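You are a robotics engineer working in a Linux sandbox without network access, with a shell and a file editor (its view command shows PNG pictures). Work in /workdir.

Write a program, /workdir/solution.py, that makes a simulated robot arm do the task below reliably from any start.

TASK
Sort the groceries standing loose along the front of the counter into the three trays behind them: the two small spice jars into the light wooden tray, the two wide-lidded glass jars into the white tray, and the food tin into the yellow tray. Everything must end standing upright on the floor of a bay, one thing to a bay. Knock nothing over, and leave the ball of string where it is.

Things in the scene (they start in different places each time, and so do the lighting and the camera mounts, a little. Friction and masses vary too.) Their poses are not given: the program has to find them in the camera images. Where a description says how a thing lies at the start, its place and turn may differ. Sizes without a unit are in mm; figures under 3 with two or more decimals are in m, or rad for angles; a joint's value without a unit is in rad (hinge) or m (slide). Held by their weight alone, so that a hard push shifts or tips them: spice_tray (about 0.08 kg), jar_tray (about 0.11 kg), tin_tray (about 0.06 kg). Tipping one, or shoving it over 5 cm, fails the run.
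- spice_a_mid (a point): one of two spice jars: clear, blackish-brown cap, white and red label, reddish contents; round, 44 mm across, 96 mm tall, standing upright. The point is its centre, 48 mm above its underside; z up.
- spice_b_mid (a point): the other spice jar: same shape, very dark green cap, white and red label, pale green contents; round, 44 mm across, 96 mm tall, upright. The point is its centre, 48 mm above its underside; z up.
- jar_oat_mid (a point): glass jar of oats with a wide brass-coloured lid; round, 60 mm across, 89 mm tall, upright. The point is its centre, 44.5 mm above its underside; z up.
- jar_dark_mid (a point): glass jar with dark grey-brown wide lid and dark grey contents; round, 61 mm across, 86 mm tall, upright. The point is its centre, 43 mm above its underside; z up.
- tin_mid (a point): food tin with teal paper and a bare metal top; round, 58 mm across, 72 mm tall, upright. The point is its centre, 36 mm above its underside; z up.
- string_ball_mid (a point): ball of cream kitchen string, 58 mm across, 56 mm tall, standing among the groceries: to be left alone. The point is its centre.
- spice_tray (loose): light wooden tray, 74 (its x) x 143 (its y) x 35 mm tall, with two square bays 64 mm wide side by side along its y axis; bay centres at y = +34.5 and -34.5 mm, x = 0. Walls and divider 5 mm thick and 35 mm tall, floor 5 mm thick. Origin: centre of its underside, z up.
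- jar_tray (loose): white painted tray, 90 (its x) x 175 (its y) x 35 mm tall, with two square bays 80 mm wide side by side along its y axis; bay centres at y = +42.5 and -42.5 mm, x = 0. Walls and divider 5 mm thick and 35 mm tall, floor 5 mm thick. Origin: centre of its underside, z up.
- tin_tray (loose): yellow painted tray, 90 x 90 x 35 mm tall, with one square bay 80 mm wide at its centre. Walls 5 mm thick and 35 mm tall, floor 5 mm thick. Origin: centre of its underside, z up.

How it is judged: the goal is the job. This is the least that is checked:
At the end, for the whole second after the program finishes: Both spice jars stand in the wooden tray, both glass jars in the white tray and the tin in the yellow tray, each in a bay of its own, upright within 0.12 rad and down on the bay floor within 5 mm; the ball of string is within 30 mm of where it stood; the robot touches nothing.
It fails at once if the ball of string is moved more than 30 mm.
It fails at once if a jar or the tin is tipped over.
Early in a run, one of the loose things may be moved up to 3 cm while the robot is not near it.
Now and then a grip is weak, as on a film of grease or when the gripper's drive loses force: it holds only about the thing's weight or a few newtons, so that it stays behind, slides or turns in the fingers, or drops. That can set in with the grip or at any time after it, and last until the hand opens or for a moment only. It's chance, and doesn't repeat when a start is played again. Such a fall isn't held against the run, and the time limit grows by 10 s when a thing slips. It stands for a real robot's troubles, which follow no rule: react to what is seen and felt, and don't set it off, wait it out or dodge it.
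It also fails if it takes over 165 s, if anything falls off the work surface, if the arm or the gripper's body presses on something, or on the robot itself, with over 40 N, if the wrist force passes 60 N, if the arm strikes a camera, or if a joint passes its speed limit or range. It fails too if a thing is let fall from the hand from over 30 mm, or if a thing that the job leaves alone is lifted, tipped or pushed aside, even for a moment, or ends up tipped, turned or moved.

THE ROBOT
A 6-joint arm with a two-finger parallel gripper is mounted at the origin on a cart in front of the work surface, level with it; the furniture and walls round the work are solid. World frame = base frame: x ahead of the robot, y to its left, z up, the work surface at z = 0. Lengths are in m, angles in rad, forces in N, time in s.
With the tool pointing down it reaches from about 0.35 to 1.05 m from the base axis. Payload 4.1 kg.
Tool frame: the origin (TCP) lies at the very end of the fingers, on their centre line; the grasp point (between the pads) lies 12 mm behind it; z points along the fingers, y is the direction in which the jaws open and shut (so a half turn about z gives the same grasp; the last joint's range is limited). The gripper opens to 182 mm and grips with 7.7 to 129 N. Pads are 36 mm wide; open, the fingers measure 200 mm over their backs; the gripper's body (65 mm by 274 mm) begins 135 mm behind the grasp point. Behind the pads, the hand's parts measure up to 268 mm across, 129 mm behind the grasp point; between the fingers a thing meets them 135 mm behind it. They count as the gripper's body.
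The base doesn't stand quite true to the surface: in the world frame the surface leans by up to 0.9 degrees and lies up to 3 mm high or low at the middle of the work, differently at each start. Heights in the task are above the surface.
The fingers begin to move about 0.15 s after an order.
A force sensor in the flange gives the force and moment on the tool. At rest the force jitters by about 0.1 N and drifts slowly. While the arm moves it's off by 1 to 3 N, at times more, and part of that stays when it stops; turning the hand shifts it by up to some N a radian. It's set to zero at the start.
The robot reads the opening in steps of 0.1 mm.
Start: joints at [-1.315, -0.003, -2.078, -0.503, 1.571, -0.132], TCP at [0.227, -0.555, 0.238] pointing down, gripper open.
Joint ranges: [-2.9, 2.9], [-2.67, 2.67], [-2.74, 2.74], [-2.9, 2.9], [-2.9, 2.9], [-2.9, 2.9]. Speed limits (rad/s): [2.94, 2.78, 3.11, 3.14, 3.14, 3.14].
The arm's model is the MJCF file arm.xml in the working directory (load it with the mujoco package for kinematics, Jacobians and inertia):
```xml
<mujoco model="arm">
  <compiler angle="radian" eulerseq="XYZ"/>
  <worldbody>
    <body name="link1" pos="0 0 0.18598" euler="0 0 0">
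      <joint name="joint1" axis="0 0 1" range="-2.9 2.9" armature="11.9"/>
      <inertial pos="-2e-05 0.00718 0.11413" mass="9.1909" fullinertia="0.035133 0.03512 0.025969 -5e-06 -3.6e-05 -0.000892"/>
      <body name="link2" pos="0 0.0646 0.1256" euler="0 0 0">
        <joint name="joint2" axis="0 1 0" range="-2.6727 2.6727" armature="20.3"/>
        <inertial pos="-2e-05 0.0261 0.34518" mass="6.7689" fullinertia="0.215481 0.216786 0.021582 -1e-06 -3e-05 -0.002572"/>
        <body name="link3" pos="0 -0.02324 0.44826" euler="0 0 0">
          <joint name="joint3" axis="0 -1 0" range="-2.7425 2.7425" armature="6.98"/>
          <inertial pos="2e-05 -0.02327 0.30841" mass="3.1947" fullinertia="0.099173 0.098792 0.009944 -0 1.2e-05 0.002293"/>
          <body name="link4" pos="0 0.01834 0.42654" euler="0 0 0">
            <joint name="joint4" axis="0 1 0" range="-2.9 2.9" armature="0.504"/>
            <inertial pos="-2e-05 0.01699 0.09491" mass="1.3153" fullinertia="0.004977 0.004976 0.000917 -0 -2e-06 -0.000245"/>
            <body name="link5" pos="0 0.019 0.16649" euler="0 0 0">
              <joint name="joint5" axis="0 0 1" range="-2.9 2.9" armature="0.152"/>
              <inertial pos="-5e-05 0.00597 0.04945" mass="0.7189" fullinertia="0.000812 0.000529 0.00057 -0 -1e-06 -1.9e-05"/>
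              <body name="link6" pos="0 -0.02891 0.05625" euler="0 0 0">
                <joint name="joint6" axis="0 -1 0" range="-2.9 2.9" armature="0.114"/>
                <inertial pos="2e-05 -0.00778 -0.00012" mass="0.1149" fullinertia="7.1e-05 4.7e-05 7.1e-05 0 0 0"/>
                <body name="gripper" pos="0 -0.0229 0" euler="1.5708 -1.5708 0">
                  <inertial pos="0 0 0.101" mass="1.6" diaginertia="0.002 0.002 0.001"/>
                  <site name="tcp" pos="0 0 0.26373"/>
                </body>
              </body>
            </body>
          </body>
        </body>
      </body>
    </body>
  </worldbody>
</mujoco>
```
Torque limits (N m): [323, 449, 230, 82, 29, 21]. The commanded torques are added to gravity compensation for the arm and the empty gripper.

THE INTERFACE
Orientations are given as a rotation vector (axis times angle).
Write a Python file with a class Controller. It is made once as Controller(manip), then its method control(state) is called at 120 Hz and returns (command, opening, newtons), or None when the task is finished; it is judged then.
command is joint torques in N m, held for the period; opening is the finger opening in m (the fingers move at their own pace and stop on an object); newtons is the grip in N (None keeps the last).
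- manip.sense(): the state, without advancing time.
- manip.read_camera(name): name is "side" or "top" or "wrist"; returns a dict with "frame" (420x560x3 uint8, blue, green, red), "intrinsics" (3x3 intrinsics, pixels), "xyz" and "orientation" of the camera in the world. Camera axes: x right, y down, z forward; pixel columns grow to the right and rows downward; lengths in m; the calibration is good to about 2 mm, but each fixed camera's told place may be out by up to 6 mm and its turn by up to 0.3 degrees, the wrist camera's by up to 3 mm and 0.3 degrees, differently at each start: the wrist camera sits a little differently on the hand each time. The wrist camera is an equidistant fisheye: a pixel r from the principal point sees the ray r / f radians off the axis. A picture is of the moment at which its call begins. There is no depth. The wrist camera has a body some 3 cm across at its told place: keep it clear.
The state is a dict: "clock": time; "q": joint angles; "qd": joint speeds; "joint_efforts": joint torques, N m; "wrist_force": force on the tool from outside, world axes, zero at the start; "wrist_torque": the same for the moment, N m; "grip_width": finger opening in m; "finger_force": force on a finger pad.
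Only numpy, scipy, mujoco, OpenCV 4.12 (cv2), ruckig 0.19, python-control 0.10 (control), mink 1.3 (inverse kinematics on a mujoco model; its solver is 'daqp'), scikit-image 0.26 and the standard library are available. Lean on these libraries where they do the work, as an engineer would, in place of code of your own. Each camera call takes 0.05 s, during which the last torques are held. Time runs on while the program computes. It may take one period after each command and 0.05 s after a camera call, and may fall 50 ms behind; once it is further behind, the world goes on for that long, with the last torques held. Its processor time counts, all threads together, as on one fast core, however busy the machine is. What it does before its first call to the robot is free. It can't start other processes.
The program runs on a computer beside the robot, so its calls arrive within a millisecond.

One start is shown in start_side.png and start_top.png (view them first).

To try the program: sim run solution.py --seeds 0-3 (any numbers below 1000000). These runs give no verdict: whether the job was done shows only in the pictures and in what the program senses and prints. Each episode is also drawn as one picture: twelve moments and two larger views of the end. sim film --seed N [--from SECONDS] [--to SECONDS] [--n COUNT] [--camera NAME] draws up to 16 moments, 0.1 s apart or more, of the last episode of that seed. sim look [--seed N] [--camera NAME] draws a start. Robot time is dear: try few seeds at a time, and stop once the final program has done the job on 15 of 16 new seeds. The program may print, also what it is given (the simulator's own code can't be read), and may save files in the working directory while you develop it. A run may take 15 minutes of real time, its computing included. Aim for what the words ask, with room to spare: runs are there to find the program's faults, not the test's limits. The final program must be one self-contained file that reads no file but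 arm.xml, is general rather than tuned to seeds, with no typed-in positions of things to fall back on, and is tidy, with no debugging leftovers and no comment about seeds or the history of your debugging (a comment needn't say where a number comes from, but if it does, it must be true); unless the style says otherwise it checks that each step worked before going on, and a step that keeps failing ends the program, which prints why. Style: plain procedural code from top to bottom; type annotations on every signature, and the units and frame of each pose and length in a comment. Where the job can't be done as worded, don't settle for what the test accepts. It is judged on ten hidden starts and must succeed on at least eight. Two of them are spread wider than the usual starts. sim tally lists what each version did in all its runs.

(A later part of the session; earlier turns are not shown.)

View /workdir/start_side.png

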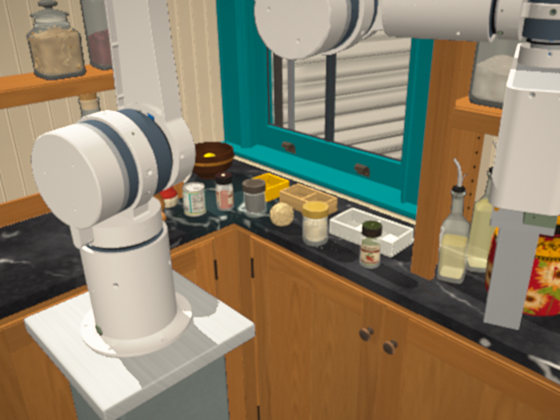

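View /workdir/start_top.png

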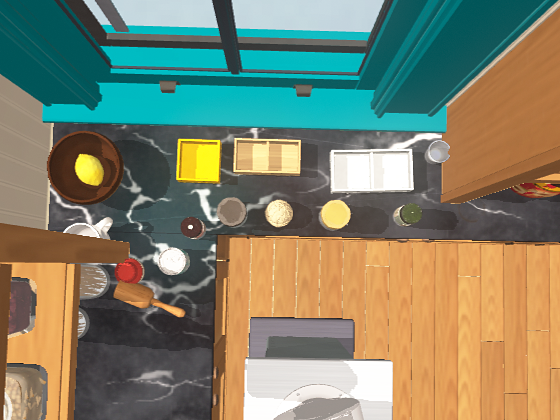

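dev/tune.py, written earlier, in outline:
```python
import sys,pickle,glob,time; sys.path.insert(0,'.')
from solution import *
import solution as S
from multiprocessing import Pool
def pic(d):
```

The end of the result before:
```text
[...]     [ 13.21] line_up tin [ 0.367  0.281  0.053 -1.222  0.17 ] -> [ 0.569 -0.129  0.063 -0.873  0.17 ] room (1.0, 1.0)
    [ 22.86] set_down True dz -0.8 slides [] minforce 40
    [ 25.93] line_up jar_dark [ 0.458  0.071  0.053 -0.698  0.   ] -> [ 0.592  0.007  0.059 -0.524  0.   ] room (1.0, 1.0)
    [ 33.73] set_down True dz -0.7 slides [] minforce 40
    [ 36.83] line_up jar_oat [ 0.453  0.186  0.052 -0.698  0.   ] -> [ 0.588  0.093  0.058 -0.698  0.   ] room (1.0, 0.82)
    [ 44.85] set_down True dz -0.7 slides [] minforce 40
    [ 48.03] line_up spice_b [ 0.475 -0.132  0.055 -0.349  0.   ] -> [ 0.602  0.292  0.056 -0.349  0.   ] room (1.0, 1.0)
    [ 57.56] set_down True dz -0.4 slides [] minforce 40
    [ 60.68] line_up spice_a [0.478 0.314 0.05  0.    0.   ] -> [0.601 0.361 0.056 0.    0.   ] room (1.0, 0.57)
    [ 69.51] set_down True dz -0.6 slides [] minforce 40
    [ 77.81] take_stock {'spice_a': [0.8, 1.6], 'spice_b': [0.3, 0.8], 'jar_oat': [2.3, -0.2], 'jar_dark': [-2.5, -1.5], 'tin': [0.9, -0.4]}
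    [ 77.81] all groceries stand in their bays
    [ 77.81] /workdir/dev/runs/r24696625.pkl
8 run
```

```bash
cd /workdir; cat > dev/pk.py <<'E'
import sys; sys.path.insert(0,'dev')
from tune import *
from scipy.ndimage import uniform_filter1d as U, median_filter as Md
for f in sorted(glob.glob('dev/runs/*.pkl')):
    G=pickle.load(open(f,'rb')); L=G['log']; F=U(L[:,7:10],4,axis=0); D=np.linalg.norm(F-Md(F,(121,1)),axis=1); o=[]
    print(f,'max err mrad',(abs(L[:,1:7]).max(0)*1000).round(0))
    while D.max()>7.5:
        i=D.argmax(); t=L[i,0]; ph=[e[0] for e in G['ev'] if e[1]<=t<=e[2]][:1]
        print(f'   t={t:.2f} {ph} dF',F[i]-Md(F,(121,1))[i],'pose',L[i,16:21]); D[abs(L[:,0]-t)<1]=0
E
python dev/pk.py; python - <<'E'
import cv2,glob,numpy as np,re
fs=sorted(glob.glob('/workdir/pics/film_*'),key=lambda f:(int(f.split('_')[1]),f))[-8:];print(fs)
ims=[cv2.resize(cv2.imread(f)[675:945,0:600],None,fx=1.4,fy=1.4) for f in fs]
cv2.imwrite('/workdir/dev/m0.png',np.vstack([np.hstack(ims[i:i+2]) for i in range(0,8,2)]))
E
```

View /workdir/dev/m0.png

```text
dev/runs/r24441242.pkl max err mrad [27. 26. 26. 37. 13. 60.]
   t=45.52 ['set_down'] dF [-2.42  0.72  8.47] pose [ 0.57  0.05  0.06 -0.17  0.  ]
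   t=59.48 ['set_down'] dF [-1.21 -1.08  8.28] pose [0.57 0.19 0.06 2.27 0.  ]
   t=72.16 ['set_down'] dF [-1.6  -0.69  8.12] pose [ 0.57  0.28  0.06 -1.05  0.  ]
   t=33.67 ['set_down'] dF [-2.04  0.61  7.65] pose [ 0.56 -0.09  0.06 -0.87  0.  ]
dev/runs/r24494771.pkl max err mrad [31. 33. 26. 43.  0. 37.]
   t=72.26 ['set_down'] dF [-3.04 -1.49 11.79] pose [ 0.56  0.33  0.06 -0.87  0.  ]
   t=59.67 ['set_down'] dF [-2.15 -0.68  9.43] pose [0.56 0.26 0.06 1.4  0.  ]
   t=22.16 ['set_down'] dF [-2.74  0.29  8.72] pose [ 0.56 -0.12  0.06 -0.87  0.  ]
   t=34.98 ['set_down'] dF [-1.52 -0.05  8.19] pose [0.59 0.05 0.06 0.   0.  ]
   t=46.30 ['set_down'] dF [-1.44 -0.28  7.95] pose [ 0.59  0.13  0.06 -0.7   0.  ]
dev/runs/r24515303.pkl max err mrad [26. 33. 29. 42.  0. 55.]
   t=42.82 ['set_down'] dF [-2.95 -0.2   8.55] pose [0.57 0.08 0.06 0.   0.  ]
   t=20.08 ['set_down'] dF [-1.27  0.13  8.11] pose [ 0.56 -0.13  0.06 -0.87  0.  ]
   t=32.26 ['set_down'] dF [-1.35 -0.01  7.69] pose [ 0.56 -0.04  0.06 -0.87  0.  ]
dev/runs/r24534324.pkl max err mrad [30. 33. 27. 43.  0. 56.]
dev/runs/r24670360.pkl max err mrad [27. 32. 27. 65. 26. 78.]
   t=79.99 ['set_down'] dF [-3.16 -1.99 12.69] pose [ 0.58  0.28  0.06 -0.35 -0.17]
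   t=56.29 ['set_down'] dF [-1.73  0.17  9.45] pose [ 0.57  0.06  0.06 -0.35  0.  ]
   t=67.82 ['set_down'] dF [-1.73 -0.02  8.72] pose [ 0.57  0.14  0.06 -0.87  0.  ]
   t=43.26 ['set_down'] dF [-2.56 -0.14  7.81] pose [ 0.59 -0.07  0.06  2.44  0.  ]
dev/runs/r24696625.pkl max err mrad [31. 30. 32. 39.  4. 42.]
   t=57.27 ['set_down'] dF [-1.76 -0.31  9.4 ] pose [ 0.6   0.29  0.06 -0.35  0.  ]
   t=44.58 ['set_down'] dF [-1.33 -0.22  8.42] pose [ 0.59  0.09  0.06 -0.7   0.  ]
dev/runs/r24697878.pkl max err mrad [27. 33. 27. 42.  0. 27.]
   t=20.58 ['set_down'] dF [-1.88  0.55  8.27] pose [ 0.59 -0.07  0.06  2.44  0.  ]
   t=39.60 ['set_down'] dF [-1.89 -0.01  7.78] pose [ 0.59  0.05  0.06 -0.47  0.  ]
   t=63.91 ['set_down'] dF [-1.19 -0.33  7.77] pose [0.58 0.26 0.06 0.   0.  ]
dev/runs/r24704858.pkl max err mrad [28. 27. 32. 33.  4. 32.]
   t=44.33 ['set_down'] dF [-3.86  0.12 13.44] pose [ 0.55  0.11  0.06 -1.22 -0.17]
['/workdir/pics/film_45_40.png', '/workdir/pics/film_45_41.png', '/workdir/pics/film_45_42.png', '/workdir/pics/film_45_43.png', '/workdir/pics/film_45_44.png', '/workdir/pics/film_45_45.png', '/workdir/pics/film_45_46.png', '/workdir/pics/film_45_8.png']
```

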